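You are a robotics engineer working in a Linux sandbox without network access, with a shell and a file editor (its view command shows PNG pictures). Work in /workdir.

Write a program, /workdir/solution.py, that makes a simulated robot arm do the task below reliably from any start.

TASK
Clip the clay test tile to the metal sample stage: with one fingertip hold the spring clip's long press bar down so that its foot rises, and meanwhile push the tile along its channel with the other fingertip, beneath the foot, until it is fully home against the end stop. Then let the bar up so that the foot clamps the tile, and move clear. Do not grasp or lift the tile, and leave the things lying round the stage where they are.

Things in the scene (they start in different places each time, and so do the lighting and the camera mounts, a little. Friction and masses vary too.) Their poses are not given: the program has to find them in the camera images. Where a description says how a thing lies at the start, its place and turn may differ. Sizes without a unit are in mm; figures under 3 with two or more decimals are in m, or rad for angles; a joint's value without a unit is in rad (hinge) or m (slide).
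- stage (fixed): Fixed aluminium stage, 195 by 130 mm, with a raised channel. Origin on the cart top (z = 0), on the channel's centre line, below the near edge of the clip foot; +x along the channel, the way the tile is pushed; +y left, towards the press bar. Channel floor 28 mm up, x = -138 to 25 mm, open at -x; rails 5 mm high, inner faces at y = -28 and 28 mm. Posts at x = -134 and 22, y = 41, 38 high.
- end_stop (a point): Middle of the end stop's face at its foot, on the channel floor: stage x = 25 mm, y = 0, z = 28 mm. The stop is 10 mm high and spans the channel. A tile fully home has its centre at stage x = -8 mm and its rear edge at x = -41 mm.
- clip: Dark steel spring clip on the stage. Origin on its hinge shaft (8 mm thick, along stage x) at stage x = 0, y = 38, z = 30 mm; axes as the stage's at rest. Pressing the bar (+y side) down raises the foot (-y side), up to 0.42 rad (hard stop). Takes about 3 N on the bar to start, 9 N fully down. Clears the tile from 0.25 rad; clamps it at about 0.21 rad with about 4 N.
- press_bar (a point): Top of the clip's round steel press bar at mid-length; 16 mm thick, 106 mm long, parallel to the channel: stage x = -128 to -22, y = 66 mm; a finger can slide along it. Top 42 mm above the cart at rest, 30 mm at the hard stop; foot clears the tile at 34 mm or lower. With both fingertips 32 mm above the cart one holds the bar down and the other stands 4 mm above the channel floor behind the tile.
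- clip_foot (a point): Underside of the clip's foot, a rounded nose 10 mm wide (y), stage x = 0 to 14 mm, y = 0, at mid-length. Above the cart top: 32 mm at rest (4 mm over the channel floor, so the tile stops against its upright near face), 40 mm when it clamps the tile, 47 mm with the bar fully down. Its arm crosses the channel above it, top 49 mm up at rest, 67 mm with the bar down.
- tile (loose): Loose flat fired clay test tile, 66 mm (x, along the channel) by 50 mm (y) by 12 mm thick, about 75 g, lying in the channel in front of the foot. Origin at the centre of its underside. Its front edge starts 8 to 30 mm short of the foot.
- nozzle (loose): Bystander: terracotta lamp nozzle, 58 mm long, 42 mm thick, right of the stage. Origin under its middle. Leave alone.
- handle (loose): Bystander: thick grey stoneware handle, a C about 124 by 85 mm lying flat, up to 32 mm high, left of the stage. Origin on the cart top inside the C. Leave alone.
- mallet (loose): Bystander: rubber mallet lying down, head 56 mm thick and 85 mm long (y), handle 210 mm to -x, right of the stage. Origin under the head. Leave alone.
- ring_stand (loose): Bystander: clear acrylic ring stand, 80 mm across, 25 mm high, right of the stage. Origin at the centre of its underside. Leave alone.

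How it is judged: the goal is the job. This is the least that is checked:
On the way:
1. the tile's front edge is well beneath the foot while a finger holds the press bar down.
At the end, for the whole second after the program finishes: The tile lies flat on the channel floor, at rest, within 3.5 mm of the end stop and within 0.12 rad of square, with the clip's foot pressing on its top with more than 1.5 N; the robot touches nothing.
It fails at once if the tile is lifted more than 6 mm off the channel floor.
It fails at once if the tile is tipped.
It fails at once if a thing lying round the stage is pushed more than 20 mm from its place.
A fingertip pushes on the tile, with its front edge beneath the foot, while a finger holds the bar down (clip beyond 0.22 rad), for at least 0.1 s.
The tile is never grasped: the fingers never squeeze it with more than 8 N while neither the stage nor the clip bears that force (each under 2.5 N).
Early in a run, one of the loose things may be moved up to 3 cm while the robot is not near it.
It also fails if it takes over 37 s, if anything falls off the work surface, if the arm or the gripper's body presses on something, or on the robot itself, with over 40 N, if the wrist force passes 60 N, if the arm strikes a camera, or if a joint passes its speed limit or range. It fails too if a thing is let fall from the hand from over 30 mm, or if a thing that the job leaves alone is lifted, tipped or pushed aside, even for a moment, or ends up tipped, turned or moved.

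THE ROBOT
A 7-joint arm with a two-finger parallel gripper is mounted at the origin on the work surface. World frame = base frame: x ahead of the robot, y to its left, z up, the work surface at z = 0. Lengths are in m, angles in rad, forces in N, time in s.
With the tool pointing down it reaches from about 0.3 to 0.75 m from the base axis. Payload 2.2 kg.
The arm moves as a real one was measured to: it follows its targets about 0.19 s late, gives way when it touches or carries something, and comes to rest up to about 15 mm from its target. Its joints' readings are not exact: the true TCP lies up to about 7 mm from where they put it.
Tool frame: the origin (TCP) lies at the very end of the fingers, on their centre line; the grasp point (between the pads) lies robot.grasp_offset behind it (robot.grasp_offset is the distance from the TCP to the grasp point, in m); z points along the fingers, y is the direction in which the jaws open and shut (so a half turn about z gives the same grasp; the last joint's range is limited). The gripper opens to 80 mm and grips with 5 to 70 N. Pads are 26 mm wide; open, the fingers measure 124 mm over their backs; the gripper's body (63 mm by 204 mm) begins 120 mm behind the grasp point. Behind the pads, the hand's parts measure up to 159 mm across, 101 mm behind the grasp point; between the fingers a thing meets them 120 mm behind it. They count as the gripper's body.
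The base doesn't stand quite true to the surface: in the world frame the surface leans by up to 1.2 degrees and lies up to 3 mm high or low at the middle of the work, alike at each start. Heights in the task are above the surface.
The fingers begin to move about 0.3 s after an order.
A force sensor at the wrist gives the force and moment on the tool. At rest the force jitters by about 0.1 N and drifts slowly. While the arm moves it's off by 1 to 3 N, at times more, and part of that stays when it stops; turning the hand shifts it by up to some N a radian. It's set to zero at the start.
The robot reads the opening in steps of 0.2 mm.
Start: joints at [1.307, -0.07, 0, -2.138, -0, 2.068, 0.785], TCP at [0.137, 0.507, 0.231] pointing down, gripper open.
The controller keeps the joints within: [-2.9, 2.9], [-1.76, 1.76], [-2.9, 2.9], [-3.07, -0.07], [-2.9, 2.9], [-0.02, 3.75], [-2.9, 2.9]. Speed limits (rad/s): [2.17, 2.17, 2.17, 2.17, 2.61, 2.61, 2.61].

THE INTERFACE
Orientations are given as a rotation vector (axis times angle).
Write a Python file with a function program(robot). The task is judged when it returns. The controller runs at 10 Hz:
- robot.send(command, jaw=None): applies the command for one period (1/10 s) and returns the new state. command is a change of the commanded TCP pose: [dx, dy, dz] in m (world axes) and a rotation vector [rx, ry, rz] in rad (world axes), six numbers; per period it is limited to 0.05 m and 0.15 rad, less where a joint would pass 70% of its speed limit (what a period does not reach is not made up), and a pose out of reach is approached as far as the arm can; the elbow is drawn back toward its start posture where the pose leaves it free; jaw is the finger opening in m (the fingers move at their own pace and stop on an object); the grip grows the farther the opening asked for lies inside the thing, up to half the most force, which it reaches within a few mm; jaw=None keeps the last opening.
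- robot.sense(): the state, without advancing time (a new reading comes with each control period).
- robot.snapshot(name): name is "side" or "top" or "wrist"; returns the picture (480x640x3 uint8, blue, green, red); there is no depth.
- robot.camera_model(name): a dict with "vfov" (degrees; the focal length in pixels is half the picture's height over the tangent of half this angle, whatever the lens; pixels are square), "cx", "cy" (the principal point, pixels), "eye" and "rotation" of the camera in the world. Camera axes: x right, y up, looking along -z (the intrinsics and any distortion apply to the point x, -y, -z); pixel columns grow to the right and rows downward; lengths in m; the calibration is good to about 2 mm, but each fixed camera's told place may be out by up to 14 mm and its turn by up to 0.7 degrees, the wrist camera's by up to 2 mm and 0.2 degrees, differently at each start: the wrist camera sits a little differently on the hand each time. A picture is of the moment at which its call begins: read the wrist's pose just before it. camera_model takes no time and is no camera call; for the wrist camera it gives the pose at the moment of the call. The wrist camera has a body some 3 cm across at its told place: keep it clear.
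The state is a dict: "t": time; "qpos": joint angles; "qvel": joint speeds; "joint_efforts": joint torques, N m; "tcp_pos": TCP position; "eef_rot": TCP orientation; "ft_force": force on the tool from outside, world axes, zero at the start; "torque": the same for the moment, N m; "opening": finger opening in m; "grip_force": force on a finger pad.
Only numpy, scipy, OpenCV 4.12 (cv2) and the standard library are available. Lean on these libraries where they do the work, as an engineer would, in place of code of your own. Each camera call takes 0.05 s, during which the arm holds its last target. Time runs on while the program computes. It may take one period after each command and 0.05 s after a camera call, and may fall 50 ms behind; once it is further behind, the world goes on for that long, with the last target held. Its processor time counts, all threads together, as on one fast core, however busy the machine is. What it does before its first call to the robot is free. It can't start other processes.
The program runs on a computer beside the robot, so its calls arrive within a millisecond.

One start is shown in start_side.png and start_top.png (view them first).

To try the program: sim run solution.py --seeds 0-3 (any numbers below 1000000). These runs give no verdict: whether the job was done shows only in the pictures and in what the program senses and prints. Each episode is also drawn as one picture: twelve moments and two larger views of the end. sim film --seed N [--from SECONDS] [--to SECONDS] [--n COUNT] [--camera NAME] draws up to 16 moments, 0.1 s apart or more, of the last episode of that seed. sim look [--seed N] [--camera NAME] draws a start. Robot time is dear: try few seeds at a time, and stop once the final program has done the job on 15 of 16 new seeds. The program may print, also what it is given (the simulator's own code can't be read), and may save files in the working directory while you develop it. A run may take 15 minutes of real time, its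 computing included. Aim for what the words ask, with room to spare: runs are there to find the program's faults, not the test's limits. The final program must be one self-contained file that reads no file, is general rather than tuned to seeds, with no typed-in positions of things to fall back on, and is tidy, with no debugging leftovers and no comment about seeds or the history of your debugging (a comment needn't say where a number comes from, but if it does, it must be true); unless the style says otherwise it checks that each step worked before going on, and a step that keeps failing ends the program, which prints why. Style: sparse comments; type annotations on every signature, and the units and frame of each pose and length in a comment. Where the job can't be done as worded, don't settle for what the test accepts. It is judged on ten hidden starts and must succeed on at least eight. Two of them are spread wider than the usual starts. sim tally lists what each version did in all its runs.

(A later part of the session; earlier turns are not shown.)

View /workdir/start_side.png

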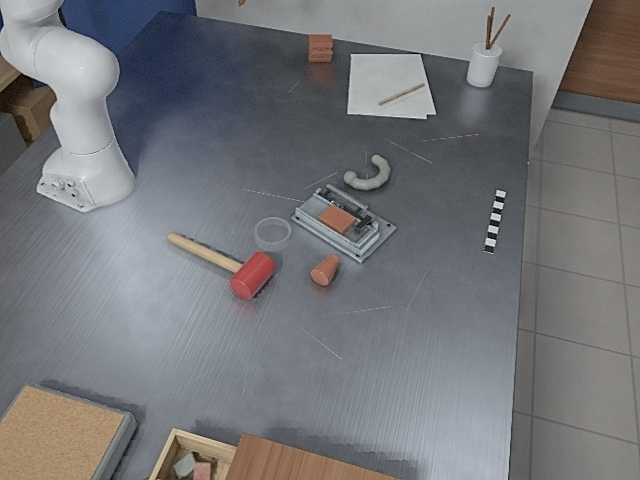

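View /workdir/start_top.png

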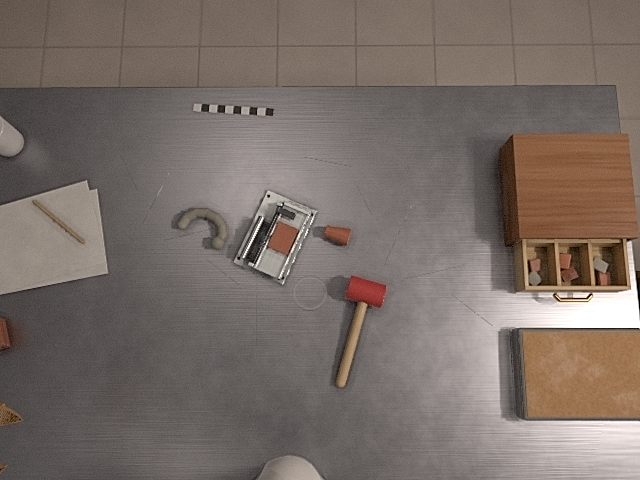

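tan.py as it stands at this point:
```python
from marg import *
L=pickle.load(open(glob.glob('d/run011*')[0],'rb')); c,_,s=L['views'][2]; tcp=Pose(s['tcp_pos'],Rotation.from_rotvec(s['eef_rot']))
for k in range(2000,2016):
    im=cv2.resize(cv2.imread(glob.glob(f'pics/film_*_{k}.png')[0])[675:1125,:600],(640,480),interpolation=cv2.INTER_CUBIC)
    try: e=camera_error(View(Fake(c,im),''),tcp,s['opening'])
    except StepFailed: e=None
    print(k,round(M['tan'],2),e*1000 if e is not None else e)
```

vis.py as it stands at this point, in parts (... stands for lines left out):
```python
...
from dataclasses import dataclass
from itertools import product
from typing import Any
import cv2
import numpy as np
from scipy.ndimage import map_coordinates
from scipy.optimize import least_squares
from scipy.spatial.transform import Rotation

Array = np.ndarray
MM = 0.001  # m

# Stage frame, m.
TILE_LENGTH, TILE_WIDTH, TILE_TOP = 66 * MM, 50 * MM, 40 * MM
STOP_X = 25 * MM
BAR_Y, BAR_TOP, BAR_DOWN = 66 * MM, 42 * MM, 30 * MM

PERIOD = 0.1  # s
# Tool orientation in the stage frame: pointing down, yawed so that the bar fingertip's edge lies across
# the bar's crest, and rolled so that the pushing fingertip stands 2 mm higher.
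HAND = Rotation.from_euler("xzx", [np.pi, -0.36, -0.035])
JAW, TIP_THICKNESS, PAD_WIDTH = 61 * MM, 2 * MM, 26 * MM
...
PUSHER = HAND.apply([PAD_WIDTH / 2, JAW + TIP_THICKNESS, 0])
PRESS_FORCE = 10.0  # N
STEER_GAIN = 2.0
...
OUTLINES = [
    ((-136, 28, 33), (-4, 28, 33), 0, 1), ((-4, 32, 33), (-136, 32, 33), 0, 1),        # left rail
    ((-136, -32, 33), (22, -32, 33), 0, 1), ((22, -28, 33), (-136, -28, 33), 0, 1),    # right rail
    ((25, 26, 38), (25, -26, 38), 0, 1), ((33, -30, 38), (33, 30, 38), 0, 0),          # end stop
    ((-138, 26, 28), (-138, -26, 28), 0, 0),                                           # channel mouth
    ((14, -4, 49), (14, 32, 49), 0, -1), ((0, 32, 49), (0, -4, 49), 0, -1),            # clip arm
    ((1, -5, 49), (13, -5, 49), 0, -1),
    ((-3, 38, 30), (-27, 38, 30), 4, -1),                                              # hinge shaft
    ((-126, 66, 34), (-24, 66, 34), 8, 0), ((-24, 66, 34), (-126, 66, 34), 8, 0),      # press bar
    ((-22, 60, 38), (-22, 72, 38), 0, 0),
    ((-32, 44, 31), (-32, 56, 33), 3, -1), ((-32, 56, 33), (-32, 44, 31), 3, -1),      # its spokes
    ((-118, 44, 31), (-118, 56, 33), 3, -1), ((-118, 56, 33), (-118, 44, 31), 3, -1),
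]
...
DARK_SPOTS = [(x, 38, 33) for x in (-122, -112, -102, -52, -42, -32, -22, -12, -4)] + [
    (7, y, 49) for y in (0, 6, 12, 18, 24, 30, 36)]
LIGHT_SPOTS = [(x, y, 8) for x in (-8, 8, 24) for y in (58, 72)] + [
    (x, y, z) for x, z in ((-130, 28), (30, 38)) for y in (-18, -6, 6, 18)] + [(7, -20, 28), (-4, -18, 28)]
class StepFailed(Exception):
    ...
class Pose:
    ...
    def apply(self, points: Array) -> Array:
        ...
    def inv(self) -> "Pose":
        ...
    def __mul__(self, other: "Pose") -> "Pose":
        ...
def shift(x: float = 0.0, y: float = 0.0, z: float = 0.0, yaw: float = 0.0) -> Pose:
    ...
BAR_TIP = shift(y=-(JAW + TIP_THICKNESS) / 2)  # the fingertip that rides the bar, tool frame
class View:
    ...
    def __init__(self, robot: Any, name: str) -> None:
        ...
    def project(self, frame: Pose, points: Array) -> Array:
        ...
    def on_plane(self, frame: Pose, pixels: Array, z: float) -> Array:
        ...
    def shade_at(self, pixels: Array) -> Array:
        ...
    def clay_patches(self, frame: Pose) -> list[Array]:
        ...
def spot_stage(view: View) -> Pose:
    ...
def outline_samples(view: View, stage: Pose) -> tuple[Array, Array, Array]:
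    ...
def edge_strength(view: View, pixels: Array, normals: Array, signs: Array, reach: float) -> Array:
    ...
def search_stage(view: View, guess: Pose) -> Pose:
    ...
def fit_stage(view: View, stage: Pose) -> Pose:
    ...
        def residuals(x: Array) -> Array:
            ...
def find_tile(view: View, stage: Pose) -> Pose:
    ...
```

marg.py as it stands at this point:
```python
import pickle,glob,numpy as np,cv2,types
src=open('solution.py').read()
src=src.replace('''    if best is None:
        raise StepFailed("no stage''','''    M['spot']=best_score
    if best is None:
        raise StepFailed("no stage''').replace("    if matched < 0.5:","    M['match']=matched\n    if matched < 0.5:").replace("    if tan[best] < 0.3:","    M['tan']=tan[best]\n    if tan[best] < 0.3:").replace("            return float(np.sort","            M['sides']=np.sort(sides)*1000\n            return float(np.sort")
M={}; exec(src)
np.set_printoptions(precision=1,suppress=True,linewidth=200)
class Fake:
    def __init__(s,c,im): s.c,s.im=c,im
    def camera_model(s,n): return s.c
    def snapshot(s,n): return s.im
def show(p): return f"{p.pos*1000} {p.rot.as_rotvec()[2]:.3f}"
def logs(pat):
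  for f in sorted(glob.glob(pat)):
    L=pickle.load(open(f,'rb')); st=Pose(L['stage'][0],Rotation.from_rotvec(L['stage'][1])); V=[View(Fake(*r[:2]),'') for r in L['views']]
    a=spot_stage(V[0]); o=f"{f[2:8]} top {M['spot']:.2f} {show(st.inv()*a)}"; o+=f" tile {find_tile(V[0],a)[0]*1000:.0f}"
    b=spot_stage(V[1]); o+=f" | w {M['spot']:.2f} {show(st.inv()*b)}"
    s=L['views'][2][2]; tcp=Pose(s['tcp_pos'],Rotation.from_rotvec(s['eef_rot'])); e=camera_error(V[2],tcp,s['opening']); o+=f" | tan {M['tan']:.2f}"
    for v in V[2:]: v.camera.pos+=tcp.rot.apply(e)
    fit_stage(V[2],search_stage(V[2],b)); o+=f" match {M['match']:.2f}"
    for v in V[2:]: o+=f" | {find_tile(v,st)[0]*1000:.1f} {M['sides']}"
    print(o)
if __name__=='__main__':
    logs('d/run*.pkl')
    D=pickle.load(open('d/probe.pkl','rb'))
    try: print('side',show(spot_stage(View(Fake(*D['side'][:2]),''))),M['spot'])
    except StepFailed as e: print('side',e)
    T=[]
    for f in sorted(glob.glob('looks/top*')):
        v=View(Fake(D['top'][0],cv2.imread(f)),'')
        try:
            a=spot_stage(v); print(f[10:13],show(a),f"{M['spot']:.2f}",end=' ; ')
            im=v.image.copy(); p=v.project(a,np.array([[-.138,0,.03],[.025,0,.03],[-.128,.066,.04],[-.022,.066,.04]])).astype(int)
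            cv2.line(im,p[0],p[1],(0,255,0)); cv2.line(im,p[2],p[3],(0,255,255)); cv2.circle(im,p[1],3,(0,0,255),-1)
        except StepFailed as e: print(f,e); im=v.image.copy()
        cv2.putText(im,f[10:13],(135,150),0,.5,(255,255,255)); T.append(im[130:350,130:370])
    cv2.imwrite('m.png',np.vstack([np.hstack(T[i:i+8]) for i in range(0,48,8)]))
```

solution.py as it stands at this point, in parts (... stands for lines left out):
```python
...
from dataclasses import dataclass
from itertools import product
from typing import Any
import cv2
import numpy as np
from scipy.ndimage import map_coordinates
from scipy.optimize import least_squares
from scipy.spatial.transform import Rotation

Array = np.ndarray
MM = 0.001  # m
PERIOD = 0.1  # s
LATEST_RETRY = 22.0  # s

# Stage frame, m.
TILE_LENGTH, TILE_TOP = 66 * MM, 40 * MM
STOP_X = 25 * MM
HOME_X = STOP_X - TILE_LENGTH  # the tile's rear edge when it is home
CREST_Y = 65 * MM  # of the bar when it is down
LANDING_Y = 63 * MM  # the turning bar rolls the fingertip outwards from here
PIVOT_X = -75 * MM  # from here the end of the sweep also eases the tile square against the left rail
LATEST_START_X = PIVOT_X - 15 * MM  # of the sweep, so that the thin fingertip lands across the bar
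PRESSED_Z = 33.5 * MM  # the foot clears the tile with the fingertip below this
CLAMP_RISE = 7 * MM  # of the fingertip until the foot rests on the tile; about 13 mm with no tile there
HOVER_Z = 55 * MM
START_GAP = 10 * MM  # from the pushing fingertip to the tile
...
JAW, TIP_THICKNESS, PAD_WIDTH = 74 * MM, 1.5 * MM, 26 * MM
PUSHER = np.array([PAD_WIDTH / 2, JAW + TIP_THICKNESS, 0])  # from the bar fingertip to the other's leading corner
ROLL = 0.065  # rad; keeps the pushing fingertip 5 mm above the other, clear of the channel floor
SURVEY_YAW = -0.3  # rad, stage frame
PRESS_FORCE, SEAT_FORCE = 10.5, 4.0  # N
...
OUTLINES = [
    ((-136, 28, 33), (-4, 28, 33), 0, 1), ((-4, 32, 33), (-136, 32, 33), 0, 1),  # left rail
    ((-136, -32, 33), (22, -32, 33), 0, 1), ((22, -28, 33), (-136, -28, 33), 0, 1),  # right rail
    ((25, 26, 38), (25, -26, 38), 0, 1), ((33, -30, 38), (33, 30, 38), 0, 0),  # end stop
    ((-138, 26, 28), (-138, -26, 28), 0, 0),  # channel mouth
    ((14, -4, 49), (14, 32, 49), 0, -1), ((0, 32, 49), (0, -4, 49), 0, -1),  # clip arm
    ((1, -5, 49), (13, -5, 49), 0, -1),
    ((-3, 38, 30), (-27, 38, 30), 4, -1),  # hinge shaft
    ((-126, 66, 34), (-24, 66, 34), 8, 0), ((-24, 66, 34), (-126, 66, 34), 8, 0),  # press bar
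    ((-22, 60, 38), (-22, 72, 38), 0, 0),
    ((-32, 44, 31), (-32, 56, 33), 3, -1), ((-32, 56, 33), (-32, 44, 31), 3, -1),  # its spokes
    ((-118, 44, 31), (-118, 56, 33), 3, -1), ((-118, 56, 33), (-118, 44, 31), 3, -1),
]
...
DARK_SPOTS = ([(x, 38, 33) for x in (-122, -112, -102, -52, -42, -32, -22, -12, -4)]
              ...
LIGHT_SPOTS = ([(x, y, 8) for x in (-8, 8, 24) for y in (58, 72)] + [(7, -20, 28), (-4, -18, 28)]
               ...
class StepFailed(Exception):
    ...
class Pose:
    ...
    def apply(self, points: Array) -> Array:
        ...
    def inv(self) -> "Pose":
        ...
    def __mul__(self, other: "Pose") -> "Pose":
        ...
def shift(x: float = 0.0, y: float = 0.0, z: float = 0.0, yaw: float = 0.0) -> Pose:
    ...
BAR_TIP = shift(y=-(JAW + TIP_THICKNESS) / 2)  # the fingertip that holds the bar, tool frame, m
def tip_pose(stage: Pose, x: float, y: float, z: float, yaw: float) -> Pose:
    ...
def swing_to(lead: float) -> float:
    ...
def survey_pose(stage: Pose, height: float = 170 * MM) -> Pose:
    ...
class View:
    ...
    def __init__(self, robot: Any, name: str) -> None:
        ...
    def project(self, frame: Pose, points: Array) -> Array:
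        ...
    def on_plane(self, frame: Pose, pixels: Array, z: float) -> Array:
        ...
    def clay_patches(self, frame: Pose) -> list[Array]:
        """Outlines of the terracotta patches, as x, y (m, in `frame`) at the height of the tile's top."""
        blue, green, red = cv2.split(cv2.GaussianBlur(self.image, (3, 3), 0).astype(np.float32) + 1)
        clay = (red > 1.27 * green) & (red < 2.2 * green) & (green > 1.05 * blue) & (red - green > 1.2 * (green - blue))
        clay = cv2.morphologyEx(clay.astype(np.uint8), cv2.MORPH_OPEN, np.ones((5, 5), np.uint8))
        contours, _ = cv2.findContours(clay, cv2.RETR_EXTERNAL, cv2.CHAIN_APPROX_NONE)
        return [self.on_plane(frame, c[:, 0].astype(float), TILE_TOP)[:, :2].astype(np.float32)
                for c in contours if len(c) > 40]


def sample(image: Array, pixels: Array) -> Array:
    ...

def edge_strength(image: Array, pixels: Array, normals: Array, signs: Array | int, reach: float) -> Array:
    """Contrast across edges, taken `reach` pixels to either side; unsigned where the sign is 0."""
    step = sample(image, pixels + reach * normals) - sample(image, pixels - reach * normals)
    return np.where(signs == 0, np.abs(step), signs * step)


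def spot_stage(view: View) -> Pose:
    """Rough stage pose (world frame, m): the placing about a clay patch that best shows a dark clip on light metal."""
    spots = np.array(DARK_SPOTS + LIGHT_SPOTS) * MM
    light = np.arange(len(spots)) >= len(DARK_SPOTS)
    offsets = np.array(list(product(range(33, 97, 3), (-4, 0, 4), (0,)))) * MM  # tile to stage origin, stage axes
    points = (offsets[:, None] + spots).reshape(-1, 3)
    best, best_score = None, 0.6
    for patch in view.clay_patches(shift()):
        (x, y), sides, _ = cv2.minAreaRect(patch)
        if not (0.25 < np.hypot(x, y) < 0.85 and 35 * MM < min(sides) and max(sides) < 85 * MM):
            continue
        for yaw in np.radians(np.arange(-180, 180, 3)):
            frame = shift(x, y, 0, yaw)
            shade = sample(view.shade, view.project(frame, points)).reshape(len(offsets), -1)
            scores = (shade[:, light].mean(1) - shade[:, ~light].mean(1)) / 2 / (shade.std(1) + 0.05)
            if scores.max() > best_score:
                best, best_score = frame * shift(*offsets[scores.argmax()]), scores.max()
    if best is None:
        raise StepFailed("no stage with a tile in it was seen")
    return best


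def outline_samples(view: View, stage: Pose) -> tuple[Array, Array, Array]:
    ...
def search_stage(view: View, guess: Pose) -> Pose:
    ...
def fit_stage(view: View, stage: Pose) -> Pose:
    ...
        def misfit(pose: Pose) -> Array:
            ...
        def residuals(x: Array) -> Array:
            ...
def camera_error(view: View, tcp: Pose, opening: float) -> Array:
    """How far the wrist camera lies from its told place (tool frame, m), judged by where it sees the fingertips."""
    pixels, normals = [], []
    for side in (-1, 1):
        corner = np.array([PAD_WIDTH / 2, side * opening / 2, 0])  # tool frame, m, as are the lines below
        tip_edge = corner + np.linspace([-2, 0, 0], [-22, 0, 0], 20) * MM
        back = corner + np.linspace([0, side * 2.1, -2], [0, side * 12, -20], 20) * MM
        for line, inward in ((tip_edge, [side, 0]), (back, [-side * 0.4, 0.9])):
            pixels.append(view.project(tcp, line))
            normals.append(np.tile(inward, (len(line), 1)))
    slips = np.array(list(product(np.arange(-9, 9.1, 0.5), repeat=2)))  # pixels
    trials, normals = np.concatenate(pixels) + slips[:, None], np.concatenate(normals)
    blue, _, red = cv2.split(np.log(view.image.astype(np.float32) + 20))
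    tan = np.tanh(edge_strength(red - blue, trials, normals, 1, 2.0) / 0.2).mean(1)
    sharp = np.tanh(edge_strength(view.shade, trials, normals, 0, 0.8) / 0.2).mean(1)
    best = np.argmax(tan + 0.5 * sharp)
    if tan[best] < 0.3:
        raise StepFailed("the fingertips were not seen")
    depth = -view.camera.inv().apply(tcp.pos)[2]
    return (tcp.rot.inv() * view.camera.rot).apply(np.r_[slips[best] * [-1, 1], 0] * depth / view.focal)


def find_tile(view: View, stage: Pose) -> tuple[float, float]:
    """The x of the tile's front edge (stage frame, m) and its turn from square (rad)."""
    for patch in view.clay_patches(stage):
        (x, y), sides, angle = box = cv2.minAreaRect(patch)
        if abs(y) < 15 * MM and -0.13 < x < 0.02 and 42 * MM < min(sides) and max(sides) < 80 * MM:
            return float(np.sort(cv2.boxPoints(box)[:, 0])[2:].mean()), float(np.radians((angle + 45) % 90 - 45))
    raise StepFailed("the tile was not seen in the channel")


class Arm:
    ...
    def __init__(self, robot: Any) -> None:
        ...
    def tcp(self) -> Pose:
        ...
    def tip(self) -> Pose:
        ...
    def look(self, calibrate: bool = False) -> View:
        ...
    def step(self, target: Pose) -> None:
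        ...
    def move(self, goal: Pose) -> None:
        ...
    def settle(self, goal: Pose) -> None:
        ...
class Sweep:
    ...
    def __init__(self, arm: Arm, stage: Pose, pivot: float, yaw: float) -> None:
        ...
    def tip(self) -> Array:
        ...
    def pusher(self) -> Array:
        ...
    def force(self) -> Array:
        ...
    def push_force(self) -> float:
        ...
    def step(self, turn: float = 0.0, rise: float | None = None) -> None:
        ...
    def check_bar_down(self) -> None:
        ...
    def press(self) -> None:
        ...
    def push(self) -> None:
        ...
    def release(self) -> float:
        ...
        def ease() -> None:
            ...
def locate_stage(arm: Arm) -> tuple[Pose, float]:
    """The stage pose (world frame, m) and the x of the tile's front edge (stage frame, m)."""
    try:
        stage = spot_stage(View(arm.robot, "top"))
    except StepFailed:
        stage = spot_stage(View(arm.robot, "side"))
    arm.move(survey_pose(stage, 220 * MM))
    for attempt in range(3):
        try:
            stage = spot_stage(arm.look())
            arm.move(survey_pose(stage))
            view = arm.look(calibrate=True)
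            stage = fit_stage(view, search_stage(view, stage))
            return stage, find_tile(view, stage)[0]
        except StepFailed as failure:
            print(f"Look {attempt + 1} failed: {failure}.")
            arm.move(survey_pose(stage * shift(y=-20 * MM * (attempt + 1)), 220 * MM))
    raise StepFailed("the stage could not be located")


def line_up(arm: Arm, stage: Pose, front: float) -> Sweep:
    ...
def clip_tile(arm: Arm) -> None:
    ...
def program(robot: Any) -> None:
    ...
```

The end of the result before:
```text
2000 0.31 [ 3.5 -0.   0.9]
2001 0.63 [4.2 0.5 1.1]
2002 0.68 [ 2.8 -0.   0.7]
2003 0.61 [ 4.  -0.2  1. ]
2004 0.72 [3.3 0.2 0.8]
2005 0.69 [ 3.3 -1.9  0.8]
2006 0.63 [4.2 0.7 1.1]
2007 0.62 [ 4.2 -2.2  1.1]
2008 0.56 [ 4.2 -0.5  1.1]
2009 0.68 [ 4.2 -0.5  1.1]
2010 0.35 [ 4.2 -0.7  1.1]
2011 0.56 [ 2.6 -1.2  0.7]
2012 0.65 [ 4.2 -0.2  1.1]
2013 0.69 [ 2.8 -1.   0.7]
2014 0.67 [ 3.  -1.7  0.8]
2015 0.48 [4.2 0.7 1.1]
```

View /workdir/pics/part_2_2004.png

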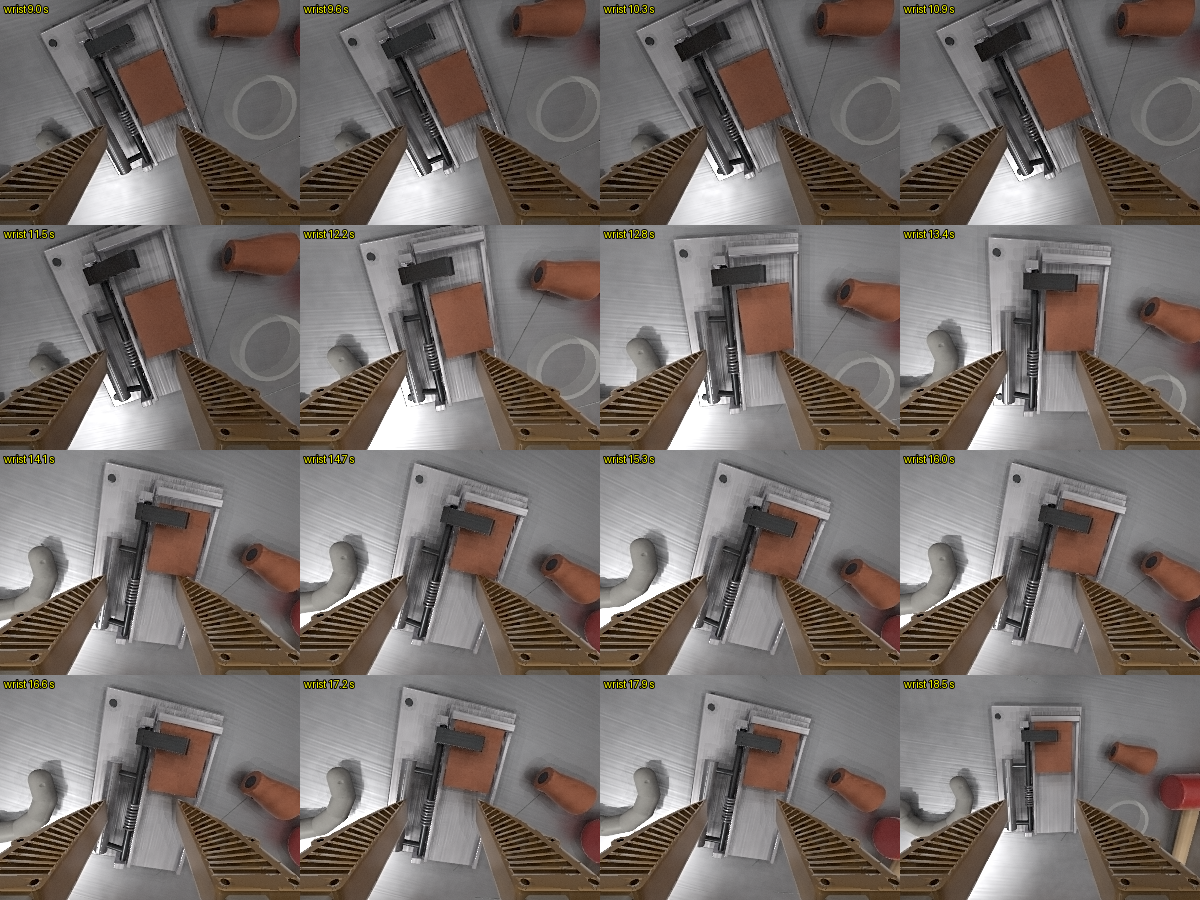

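```bash
cd /workdir; sed -i "s/^for k in/c=dict(c,cy=239.5,cx=319.5)\nfor k in/" tan.py; python3 tan.py
```

```text
2000 0.31 [ 0.7 -0.5  0.2]
2001 0.67 [2.1 0.2 0.5]
2002 0.69 [-0.2 -0.2 -0.1]
2003 0.61 [ 1.2 -0.7  0.3]
2004 0.72 [ 0.5 -0.2  0.1]
2005 0.68 [ 0.5 -2.4  0.1]
2006 0.64 [1.9 0.2 0.5]
2007 0.64 [ 1.9 -2.4  0.5]
2008 0.68 [ 3.  -0.5  0.8]
2009 0.71 [ 2.1 -1.7  0.5]
2010 0.34 [ 1.4 -1.2  0.4]
2011 0.56 [-0.5 -1.7 -0.1]
2012 0.67 [ 1.9 -0.7  0.5]
2013 0.69 [-0.2 -1.4 -0.1]
2014 0.67 [ 0.2 -2.2  0.1]
2015 0.49 [ 1.9 -0.   0.5]
```

```bash
cd /workdir; cat > col2.py <<'E'
import cv2,glob,numpy as np
for k in range(2000,2016):
    im=cv2.imread(glob.glob(f'pics/film_*_{k}.png')[0])[675:1125,:600]
    b,g,r=cv2.split(cv2.GaussianBlur(im,(3,3),0).astype(np.float32)[150:175,272:305]+1)
    print(k,'r/g %.2f %.2f g/b %.2f %.2f ratio %.2f'%(np.percentile(r/g,5),np.median(r/g),np.percentile(g/b,5),np.median(g/b),np.percentile((r-g)/np.maximum(g-b,1),5)))
E
python3 col2.py; sim film --seed 2000 --from 3.4 --to 8 --n 4 --camera wrist; sim look --seed 2000 --camera wrist
```

View /workdir/pics/part_3_2000.png

```text
2000 r/g 1.32 1.39 g/b 1.11 1.15 ratio 2.66
2001 r/g 1.57 1.59 g/b 1.24 1.26 ratio 2.84
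2002 r/g 1.50 1.52 g/b 1.25 1.26 ratio 2.39
2003 r/g 1.52 1.53 g/b 1.21 1.22 ratio 2.82
2004 r/g 1.53 1.55 g/b 1.26 1.28 ratio 2.41
2005 r/g 1.48 1.50 g/b 1.26 1.27 ratio 2.23
2006 r/g 1.47 1.49 g/b 1.26 1.28 ratio 2.17
2007 r/g 1.54 1.56 g/b 1.24 1.25 ratio 2.60
2008 r/g 1.44 1.46 g/b 1.25 1.26 ratio 2.10
2009 r/g 1.47 1.49 g/b 1.22 1.23 ratio 2.44
2010 r/g 1.49 1.52 g/b 1.23 1.25 ratio 2.38
2011 r/g 1.46 1.49 g/b 1.21 1.24 ratio 2.38
2012 r/g 1.47 1.49 g/b 1.23 1.25 ratio 2.31
2013 r/g 1.44 1.49 g/b 1.22 1.25 ratio 2.32
2014 r/g 1.45 1.47 g/b 1.23 1.25 ratio 2.25
2015 r/g 1.46 1.49 g/b 1.20 1.22 ratio 2.53
picture: /workdir/pics/part_3_2000.png
picture: /workdir/pics/look_56.png
```

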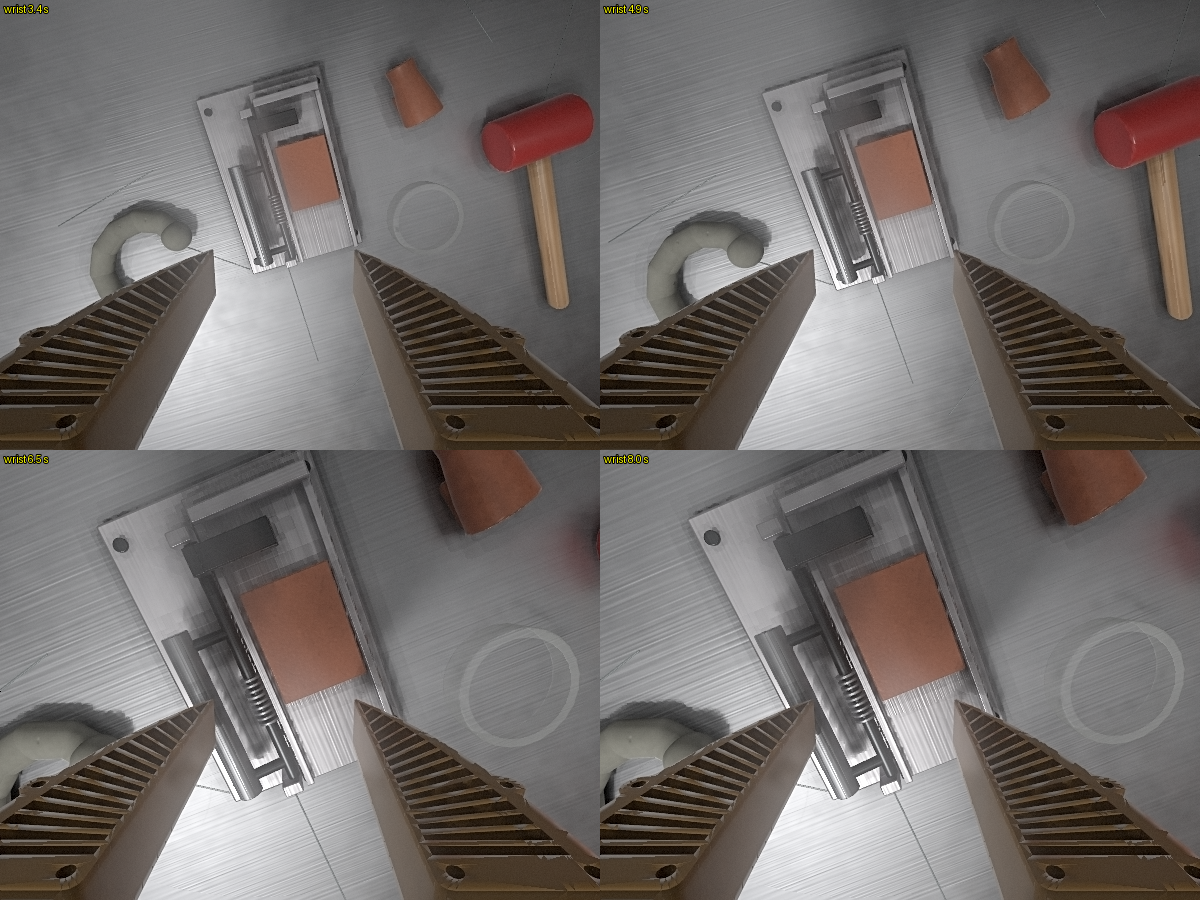

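```bash
cd /workdir; cp solution.py v10.py; python3 - <<'E'
s=open('solution.py').read()
i=s.index("        blue, green, red = cv2.split(cv2.Gauss"); j=s.index("        return [self.on_plane(frame, c[")
s=s[:i]+'''        colour = cv2.GaussianBlur(self.image, (3, 3), 0).astype(np.float32) + 1
        blue, green, red = cv2.split(colour / np.median(colour[::8, ::8], axis=(0, 1)))
        hue = (red < 2.2 * green) & (red - green > 1.2 * (green - blue))
        contours = []
        for tint in (0.25, 0.12):  # the second finds clay that is pale with glare
            clay = hue & (red > (1 + tint) * green) & (green > (1 + tint / 5) * blue)
            clay = cv2.morphologyEx(clay.astype(np.uint8), cv2.MORPH_OPEN, np.ones((5, 5), np.uint8))
            contours += cv2.findContours(clay, cv2.RETR_EXTERNAL, cv2.CHAIN_APPROX_NONE)[0]
'''+s[j:]
i=s.index("    for patch in view.clay_patches(stage):"); j=s.index("class Arm")
s=s[:i]+'''    best, best_misfit = None, 20 * MM
    for patch in view.clay_patches(stage):
        (x, y), sides, _ = box = cv2.minAreaRect(patch)
        misfit = abs(min(sides) - TILE_WIDTH) + abs(max(sides) - TILE_LENGTH)
        if abs(y) < 15 * MM and -0.13 < x < 0.02 and misfit < best_misfit:
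            best, best_misfit = box, misfit
    if best is None:
        raise StepFailed("the tile was not seen in the channel")
    return float(np.sort(cv2.boxPoints(best)[:, 0])[2:].mean()), float(np.radians((best[2] + 45) % 90 - 45))


'''+s[j:]
s=s.replace("TILE_LENGTH, TILE_TOP = 66 * MM, 40 * MM","TILE_LENGTH, TILE_WIDTH, TILE_TOP = 66 * MM, 50 * MM, 40 * MM")
s=s.replace('''    if tan[best] < 0.3:
        raise StepFailed("the fingertips were not seen")
''','''    if tan[best] < 0.15:
        print("The fingertips are unclear; using the wrist camera's told place.")
        return np.zeros(3)
''')
open('solution.py','w').write(s)
m=open('marg.py').read()
m=m.replace('"    if tan[best] < 0.3:","    M[\'tan\']=tan[best]\\n    if tan[best] < 0.3:"','"    if tan[best] < 0.15:","    M[\'tan\']=tan[best]\\n    if tan[best] < 0.15:"').replace('''.replace("            return float(np.sort","            M['sides']=np.sort(sides)*1000\\n            return float(np.sort")''','''.replace("    return float(np.sort","    M['sides']=np.sort(best[1])*1000\\n    return float(np.sort")''')
open('marg.py','w').write(m)
E
python3 marg.py; cat > glare.py <<'E'
from marg import *
L=pickle.load(open(glob.glob('d/run011*')[0],'rb')); F=cv2.imread('pics/part_3_2000.png'); print()
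for haze in (0,.25,.45):
    def mk(i,x):
        im=cv2.resize(F[:450,x:x+600],(640,480),interpolation=cv2.INTER_CUBIC).astype(float)
        yy,xx=np.mgrid[:480,:640]; w=haze*np.exp(-((xx-310)**2+(yy-190)**2)/2/90**2)[...,None]
        return View(Fake(dict(L['views'][i][0],cy=239.5),(im*(1-w)+220*w).astype(np.uint8)),'')
    try:
        a=spot_stage(mk(1,0)); print(haze,show(a),M['spot'],end=' '); v=mk(2,600); st=fit_stage(v,search_stage(v,spot_stage(v))); print(show(st),M['match'],find_tile(v,st),M['sides'])
    except StepFailed as e: print(haze,e,M)
E
python3 glare.py
```

```text
run000 top 0.87 [-16.   -1.7   1.2] 0.010 tile -16 | w 0.86 [1.8 4.8 1.2] 0.010 | tan 0.71 match 0.89 | -16.8 [52.1 65.2] | -17.6 [51.5 65.5] | -11.9 [52.  65.1] | -12.4 [51.6 65.5] | 7.1 [51.4 64.8]
run001 top 0.87 [-15.9  -1.8   0.6] 0.010 tile -16 | w 0.85 [-1.4  4.7  0.5] 0.010 | tan 0.72 match 0.89 | -16.8 [52.2 65. ] | -17.3 [51.5 65.4] | 25.0 [49.2 65.2]
run002 top 0.86 [-7.8 -1.7 -1.7] 0.035 tile -4 | w 0.86 [-0.1 -0.4 -1.7] -0.017 | tan 0.80 match 0.82 | -7.9 [49.9 65.5] | -8.7 [50.3 65.4] | 25.1 [49.6 65.6]
run003 top 0.90 [-5.8 -0.4 -1.4] 0.022 tile -27 | w 0.86 [-0.1 -5.6 -1.4] -0.083 | tan 0.77 match 0.93 | -27.6 [52.5 66.3] | -29.5 [52.1 66.3] | 25.1 [49.9 65.3]
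run004 top 0.88 [-3.5 -4.7 -1. ] -0.012 tile -9 | w 0.88 [-2.6  1.9 -1. ] -0.064 | tan 0.80 match 0.88 | -10.6 [51.9 65.7] | -11.2 [51.2 65.5] | 24.8 [49.6 65.1]
run005 top 0.85 [-9.3  3.1 -2.3] 0.026 tile -23 | w 0.87 [-4.2  3.3 -2.3] 0.026 | tan 0.78 match 0.89 | -23.9 [50.1 65.9] | -24.1 [50.6 66.1] | 25.4 [50.2 67.1]
run006 top 0.87 [ 9.7  4.7 -0.4] -0.056 tile -10 | w 0.86 [-3.1 -3.9 -0.3] -0.004 | tan 0.66 match 0.88 | -13.7 [53.  66.5] | -14.8 [51.8 66.1] | 25.1 [50.3 66.1]
run007 top 0.85 [-7.2  2.4  1.4] -0.001 tile -17 | w 0.85 [-0.9  5.4  1.3] -0.001 | tan 0.76 match 0.86 | -18.1 [51.1 65.8] | -18.9 [51.2 65.5] | 25.3 [49.9 65.8]
run008 top 0.86 [-15.   16.9  -0.2] -0.006 tile -21 | w 0.86 [-1.7 -0.7 -0.4] -0.006 | tan 0.76 match 0.80 | -19.5 [50.2 67. ] | -20.7 [49.7 66.8] | 24.7 [48.6 66. ]
run009 top 0.85 [-3.7  4.2 -1.8] 0.004 tile -29 | w 0.83 [-2.4  4.6 -1.9] 0.004 | tan 0.78 match 0.69 | -28.1 [50.  63.9] | -28.4 [51.7 64.9] | 25.1 [48.9 65.9]
run010 top 0.84 [18.3  7.4 -0.2] -0.083 tile -36 | w 0.83 [-0.2  4.1 -0. ] -0.031 | tan 0.78 match 0.80 | -23.2 [51.3 65.8] | -23.8 [50.8 65.9] | 25.1 [49.2 66.7]
run011 top 0.85 [-3.7  4.2 -1.8] 0.004 tile -29 | w 0.83 [-2.4  4.6 -1.9] 0.004 | tan 0.78 match 0.69 | -28.1 [50.  63.9] | -28.4 [51.8 65. ] | 25.5 [50.8 67.4]
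run012 top 0.85 [-4.5 18.2 -1.2] -0.030 tile -36 | w 0.88 [-3.1  1.5 -1.3] 0.022 | tan 0.84 match 0.92 | -28.7 [52.4 65.7] | -30.0 [51.5 66.2] | 19.5 [50.5 67.6] | 18.3 [50.2 66.8] | 25.2 [51.1 67.6]
side [591.8 -35.1   0. ] 0.052 0.7857797
100 [591.6  85.1   0. ] -0.419 0.81 ; 101 [674.4 -48.    0. ] 0.105 0.87 ; 102 [486.3 -49.4   0. ] -0.105 0.86 ; 103 [564.  -78.3   0. ] 0.367 0.88 ; 104 [631.   24.4   0. ] -0.367 0.86 ; 105 [678.2 101.4   0. ] 0.000 0.87 ; 106 [ 585.  -165.1    0. ] 0.052 0.88 ; 107 [660.8 -73.8   0. ] 0.262 0.87 ; 108 [590.6 110.7   0. ] -0.157 0.85 ; 109 [581.  215.3   0. ] -0.209 0.88 ; 110 [667.2  60.1   0. ] 0.000 0.88 ; 111 [558.5   5.4   0. ] 0.209 0.86 ; 112 [609.7 146.4   0. ] -0.471 0.85 ; 113 [565.1 -87.8   0. ] 0.105 0.86 ; 114 [ 640.  -140.6    0. ] 0.209 0.86 ; 115 [532.  58.   0.] 0.367 0.86 ; 116 [543.8 215.9   0. ] 0.524 0.86 ; 117 [535.6 -57.8   0. ] -0.157 0.85 ; 118 [639.3 202.3   0. ] -0.209 0.83 ; 119 [670.5 -26.6   0. ] -0.367 0.88 ; 120 [573.3 -85.    0. ] 0.157 0.88 ; 121 [643.8 -14.3   0. ] 0.105 0.85 ; 122 [607.8 -22.7   0. ] -0.262 0.84 ; 123 [628.1 -70.1   0. ] -0.314 0.87 ; 124 [558.7  39.8   0. ] 0.314 0.87 ; 125 [681.8  97.8   0. ] -0.262 0.84 ; 126 [561.8 235.5   0. ] 0.524 0.85 ; 127 [579.5  -3.4   0. ] 0.471 0.84 ; 128 [671.8 -58.6   0. ] -0.105 0.88 ; 129 [480.7  10.6   0. ] 0.419 0.86 ; 130 [ 532.1 -171.2    0. ] -0.052 0.86 ; 131 [683.   71.8   0. ] -0.367 0.86 ; 132 [559.  33.   0.] 0.419 0.86 ; 133 [575.6  69.7   0. ] -0.105 0.81 ; 134 [674.1  97.2   0. ] 0.262 0.87 ; 135 [585.4  18.2   0. ] 0.524 0.85 ; 136 [ 668.7 -170.7    0. ] -0.052 0.87 ; 137 [ 566.8 -161.6    0. ] 0.209 0.86 ; 138 [541.   54.3   0. ] 0.471 0.84 ; 139 [676.  -91.4   0. ] -0.419 0.85 ; 140 [593.7 118.    0. ] -0.262 0.86 ; 141 [673.1  11.5   0. ] -0.419 0.89 ; 142 [633.6 -18.7   0. ] 0.471 0.83 ; 143 [577.5 114.6   0. ] 0.209 0.83 ; 144 [631.3 -51.3   0. ] -0.367 0.86 ; 145 [604.    3.7   0. ] -0.314 0.86 ; 146 [555.1 -21.9   0. ] 0.000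 0.86 ; 147 [629.6 144.7   0. ] 0.052 0.88 ; 
0 [559.8 208.5   0. ] 0.471 0.7311262 [565.1 221.5  -4.8] 0.482 0.8918918918918919 (-0.015501128509640694, -0.009232247392923191) [49.5 65. ]
0.25 [562.  203.2   0. ] 0.419 0.644152 [565.1 221.6  -4.8] 0.482 0.8783783783783784 (-0.015214143320918083, -0.005213004675775605) [50.8 66.2]
0.45 no stage with a tile in it was seen {'spot': 0.6, 'match': np.float64(0.8783783783783784), 'sides': array([50.8, 66.2])}
```

```bash
cd /workdir; python3 - <<'E'
s=open('solution.py').read()
s=s.replace("def spot_stage(view: View) -> Pose:","def spot_stage(view: View, least_score: float = 0.6) -> Pose:").replace("best, best_score = None, 0.6","best, best_score = None, least_score").replace("stage = spot_stage(arm.look())","stage = spot_stage(arm.look(), least_score=0.4)")
open('solution.py','w').write(s)
E
sed -i 's/spot_stage(mk(1,0))/spot_stage(mk(1,0),.4)/; s/spot_stage(v))/spot_stage(v,.4))/' glare.py; python3 glare.py; awk 'length>120' solution.py; sim run solution.py --seeds 3000-3007 | grep -v drawn
```

```text

0 [559.8 208.5   0. ] 0.471 0.7311262 [565.1 221.5  -4.8] 0.482 0.8918918918918919 (-0.015501128509640694, -0.009232247392923191) [49.5 65. ]
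0.25 [562.  203.2   0. ] 0.419 0.644152 [565.1 221.6  -4.8] 0.482 0.8783783783783784 (-0.015214143320918083, -0.005213004675775605) [50.8 66.2]
0.45 [561.3 204.3   0. ] 0.471 0.5572911 0.45 no stage with a tile in it was seen {'spot': 0.4, 'match': np.float64(0.8783783783783784), 'sides': array([50.8, 66.2])}
seed 3000: ran (19.94 s, 0.29 s of it while the program computed)
  peaks (forces smoothed over 0.04 s; joint_speed as a share of its limit): {'wrist_N': 14.18, 'joint_speed': 0.31}
  printed:
    Done: the tile is -0.5 mm from the end stop and 0.01 rad from square, and the bar rose 8.0 mm.
seed 3001: ran (20.3 s, 0.35 s of it while the program computed)
  peaks (forces smoothed over 0.04 s; joint_speed as a share of its limit): {'wrist_N': 14.36, 'joint_speed': 0.22}
  printed:
    Done: the tile is -0.4 mm from the end stop and 0.00 rad from square, and the bar rose 7.6 mm.
seed 3002: ran (20.98 s, 0.33 s of it while the program computed)
  peaks (forces smoothed over 0.04 s; joint_speed as a share of its limit): {'wrist_N': 13.89, 'joint_speed': 0.24}
  printed:
    Done: the tile is -0.1 mm from the end stop and 0.00 rad from square, and the bar rose 8.1 mm.
seed 3003: ran (20.46 s, 0.31 s of it while the program computed)
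  peaks (forces smoothed over 0.04 s; joint_speed as a share of its limit): {'wrist_N': 13.5, 'joint_speed': 0.23}
  printed:
    Done: the tile is 0.0 mm from the end stop and 0.00 rad from square, and the bar rose 7.9 mm.
seed 3004: ran (19.88 s, 0.23 s of it while the program computed)
  peaks (forces smoothed over 0.04 s; joint_speed as a share of its limit): {'wrist_N': 13.96, 'joint_speed': 0.22}
  printed:
    Done: the tile is -0.1 mm from the end stop and 0.00 rad from square, and the bar rose 7.5 mm.
seed 3005: ran (18.79 s, 0.24 s of it while the program computed)
  peaks (forces smoothed over 0.04 s; joint_speed as a share of its limit): {'wrist_N': 14.02, 'joint_speed': 0.21}
  printed:
    Done: the tile is -0.5 mm from the end stop and 0.02 rad from square, and the bar rose 7.3 mm.
seed 3006: ran (20.81 s, 0.16 s of it while the program computed)
  peaks (forces smoothed over 0.04 s; joint_speed as a share of its limit): {'wrist_N': 13.41, 'joint_speed': 0.23}
  printed:
    Done: the tile is 0.3 mm from the end stop and 0.01 rad from square, and the bar rose 7.8 mm.
seed 3007: ran (19.62 s, 0.27 s of it while the program computed)
  peaks (forces smoothed over 0.04 s; joint_speed as a share of its limit): {'wrist_N': 14.24, 'joint_speed': 0.24}
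  printed:
    Done: the tile is -0.2 mm from the end stop and 0.01 rad from square, and the bar rose 7.9 mm.
8 run
```

```bash
cd /workdir; sim run solution.py --seeds 3008-3015 | grep -v drawn; python3 -c "
import cv2,glob,numpy as np
I=[cv2.imread(glob.glob(f'pics/film_*_{s}.png')[0])[675:1030,60:560] for s in range(3000,3016)]
cv2.imwrite('m.png',np.vstack([np.hstack(I[i:i+4]) for i in range(0,16,4)]))"; sim tally | tail -2; grep -nE "open\(|pickle|seed|import " solution.py
```

View /workdir/m.png

```text
seed 3008: ran (20.42 s, 0.27 s of it while the program computed)
  peaks (forces smoothed over 0.04 s; joint_speed as a share of its limit): {'wrist_N': 13.94, 'joint_speed': 0.22}
  printed:
    Done: the tile is 0.4 mm from the end stop and 0.00 rad from square, and the bar rose 7.3 mm.
seed 3009: ran (20.85 s, 0.3 s of it while the program computed)
  peaks (forces smoothed over 0.04 s; joint_speed as a share of its limit): {'wrist_N': 13.91, 'joint_speed': 0.29}
  printed:
    Done: the tile is -0.0 mm from the end stop and 0.00 rad from square, and the bar rose 8.0 mm.
seed 3010: ran (20.25 s, 0.2 s of it while the program computed)
  peaks (forces smoothed over 0.04 s; joint_speed as a share of its limit): {'wrist_N': 14.09, 'joint_speed': 0.24}
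  printed:
    Done: the tile is -0.3 mm from the end stop and 0.00 rad from square, and the bar rose 8.0 mm.
seed 3011: ran (20.05 s, 0.2 s of it while the program computed)
  peaks (forces smoothed over 0.04 s; joint_speed as a share of its limit): {'wrist_N': 13.77, 'joint_speed': 0.26}
  printed:
    Done: the tile is -0.2 mm from the end stop and 0.00 rad from square, and the bar rose 8.0 mm.
seed 3012: ran (19.33 s, 0.18 s of it while the program computed)
  peaks (forces smoothed over 0.04 s; joint_speed as a share of its limit): {'wrist_N': 14.19, 'joint_speed': 0.33}
  printed:
    Done: the tile is -0.2 mm from the end stop and 0.00 rad from square, and the bar rose 8.2 mm.
seed 3013: ran (19.33 s, 0.28 s of it while the program computed)
  peaks (forces smoothed over 0.04 s; joint_speed as a share of its limit): {'wrist_N': 13.94, 'joint_speed': 0.26}
  printed:
    Done: the tile is -0.0 mm from the end stop and 0.00 rad from square, and the bar rose 8.3 mm.
seed 3014: ran (20.92 s, 0.17 s of it while the program computed)
  peaks (forces smoothed over 0.04 s; joint_speed as a share of its limit): {'wrist_N': 14.28, 'joint_speed': 0.27}
  printed:
    Done: the tile is 0.3 mm from the end stop and 0.00 rad from square, and the bar rose 7.3 mm.
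seed 3015: ran (20.71 s, 0.36 s of it while the program computed)
  peaks (forces smoothed over 0.04 s; joint_speed as a share of its limit): {'wrist_N': 14.29, 'joint_speed': 0.27}
  printed:
    Done: the tile is -0.2 mm from the end stop and 0.00 rad from square, and the bar rose 8.0 mm.
8 run
version 10, solution.py: 16 runs, on seeds 2000-2015; peak wrist force 15 N, highest fall 0 mm, largest shift of a thing to be left alone 0 mm
version 11, solution.py as it stands: 16 runs, on seeds 3000-3015; peak wrist force 14 N, highest fall 0 mm, largest shift of a thing to be left alone 0 mm
6:from dataclasses import dataclass
7:from itertools import product
8:from typing import Any
10:import cv2
11:import numpy as np
12:from scipy.ndimage import map_coordinates
13:from scipy.optimize import least_squares
14:from scipy.spatial.transform import Rotation
```

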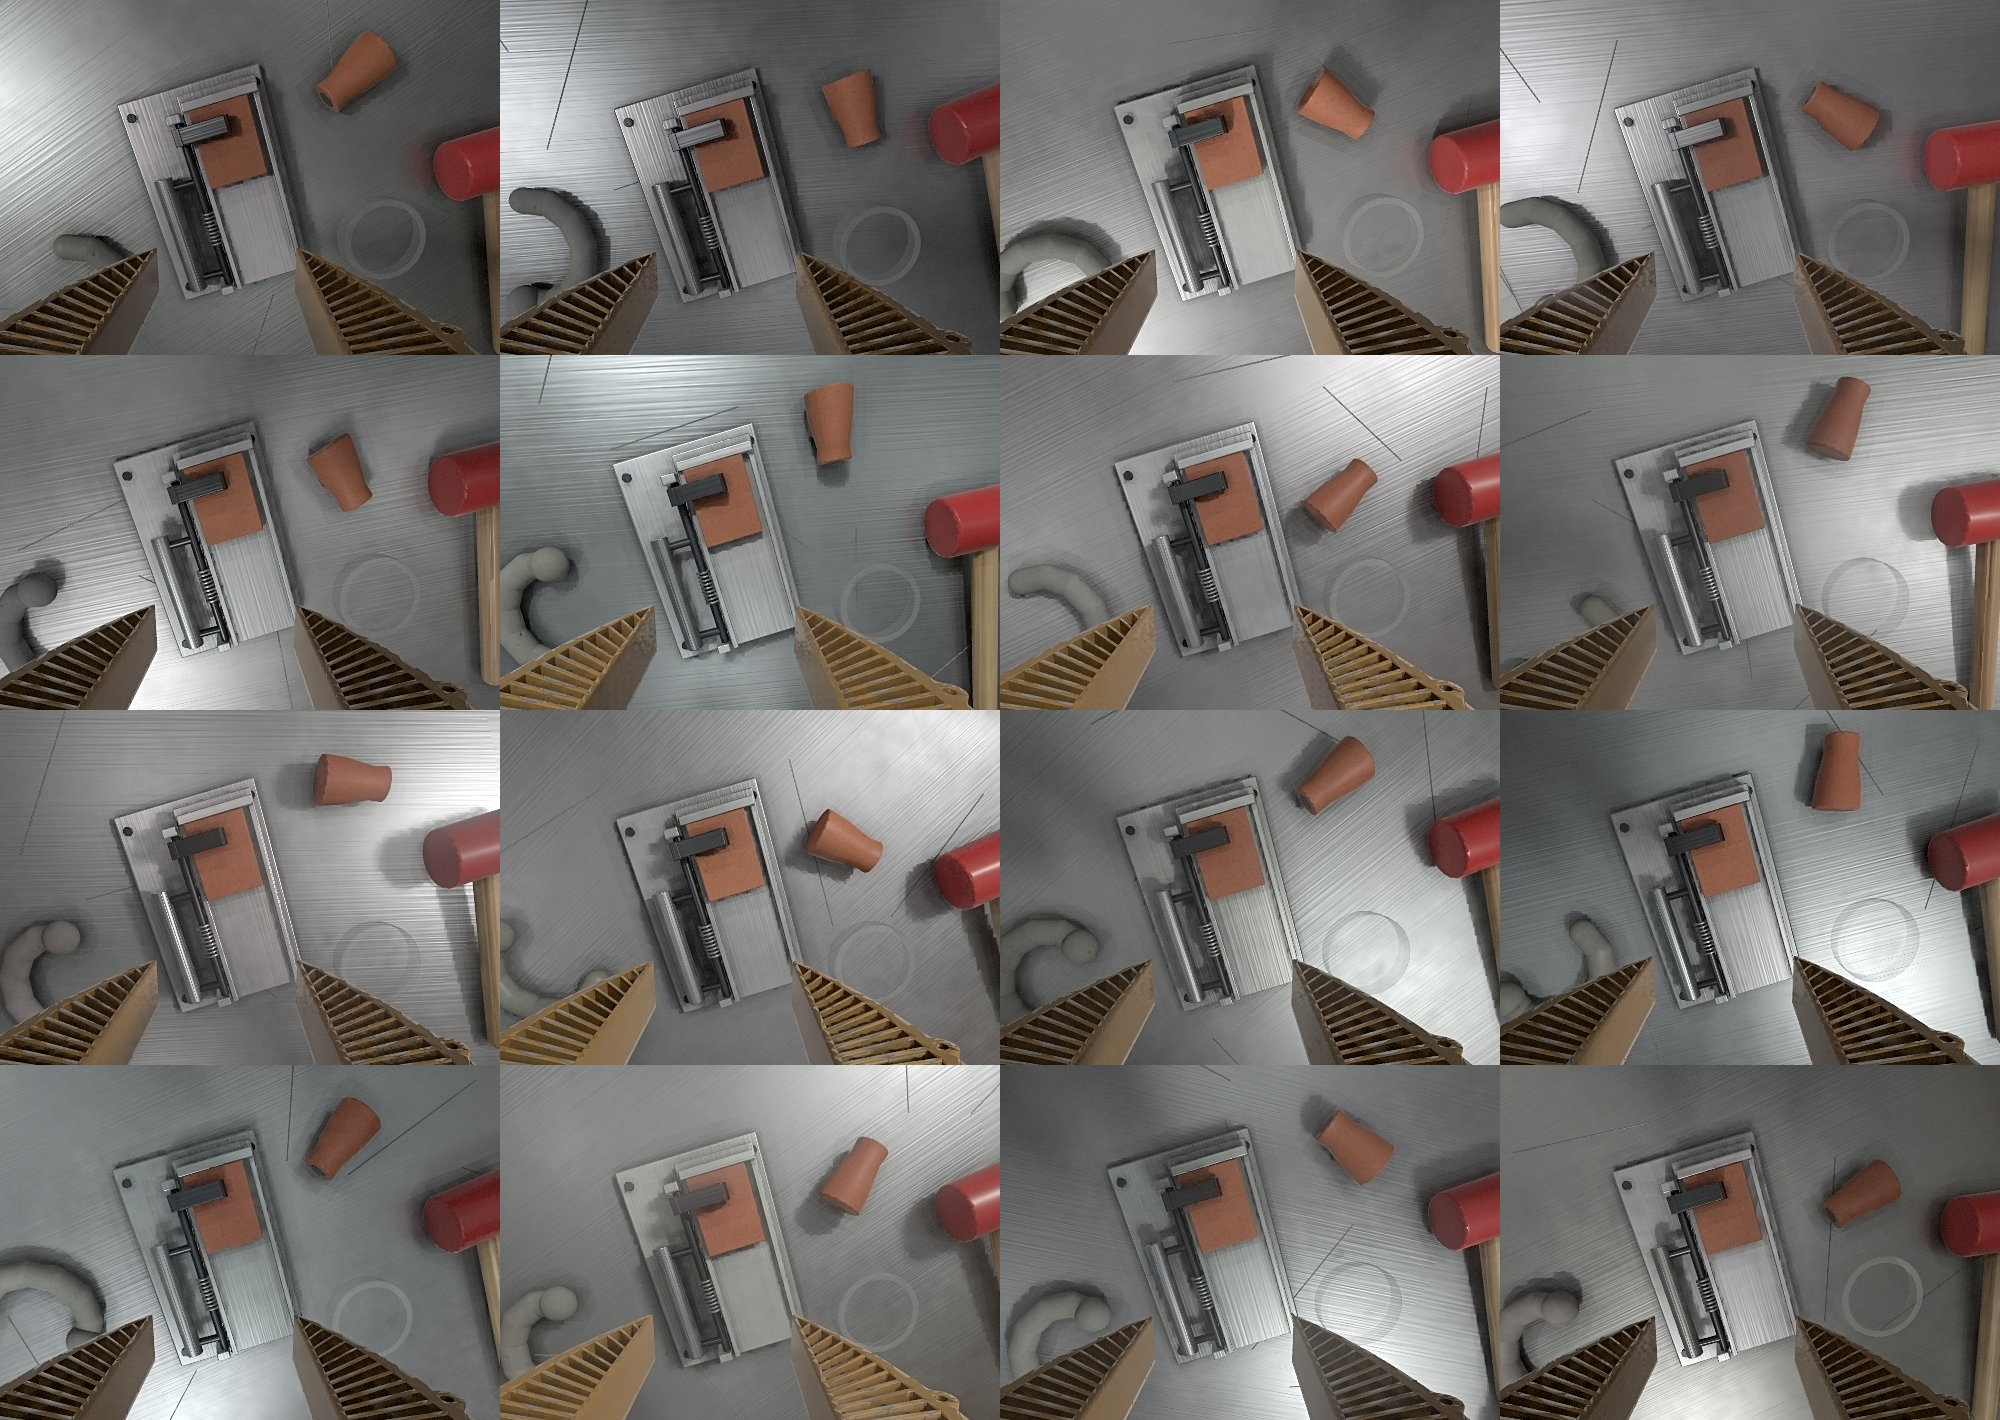

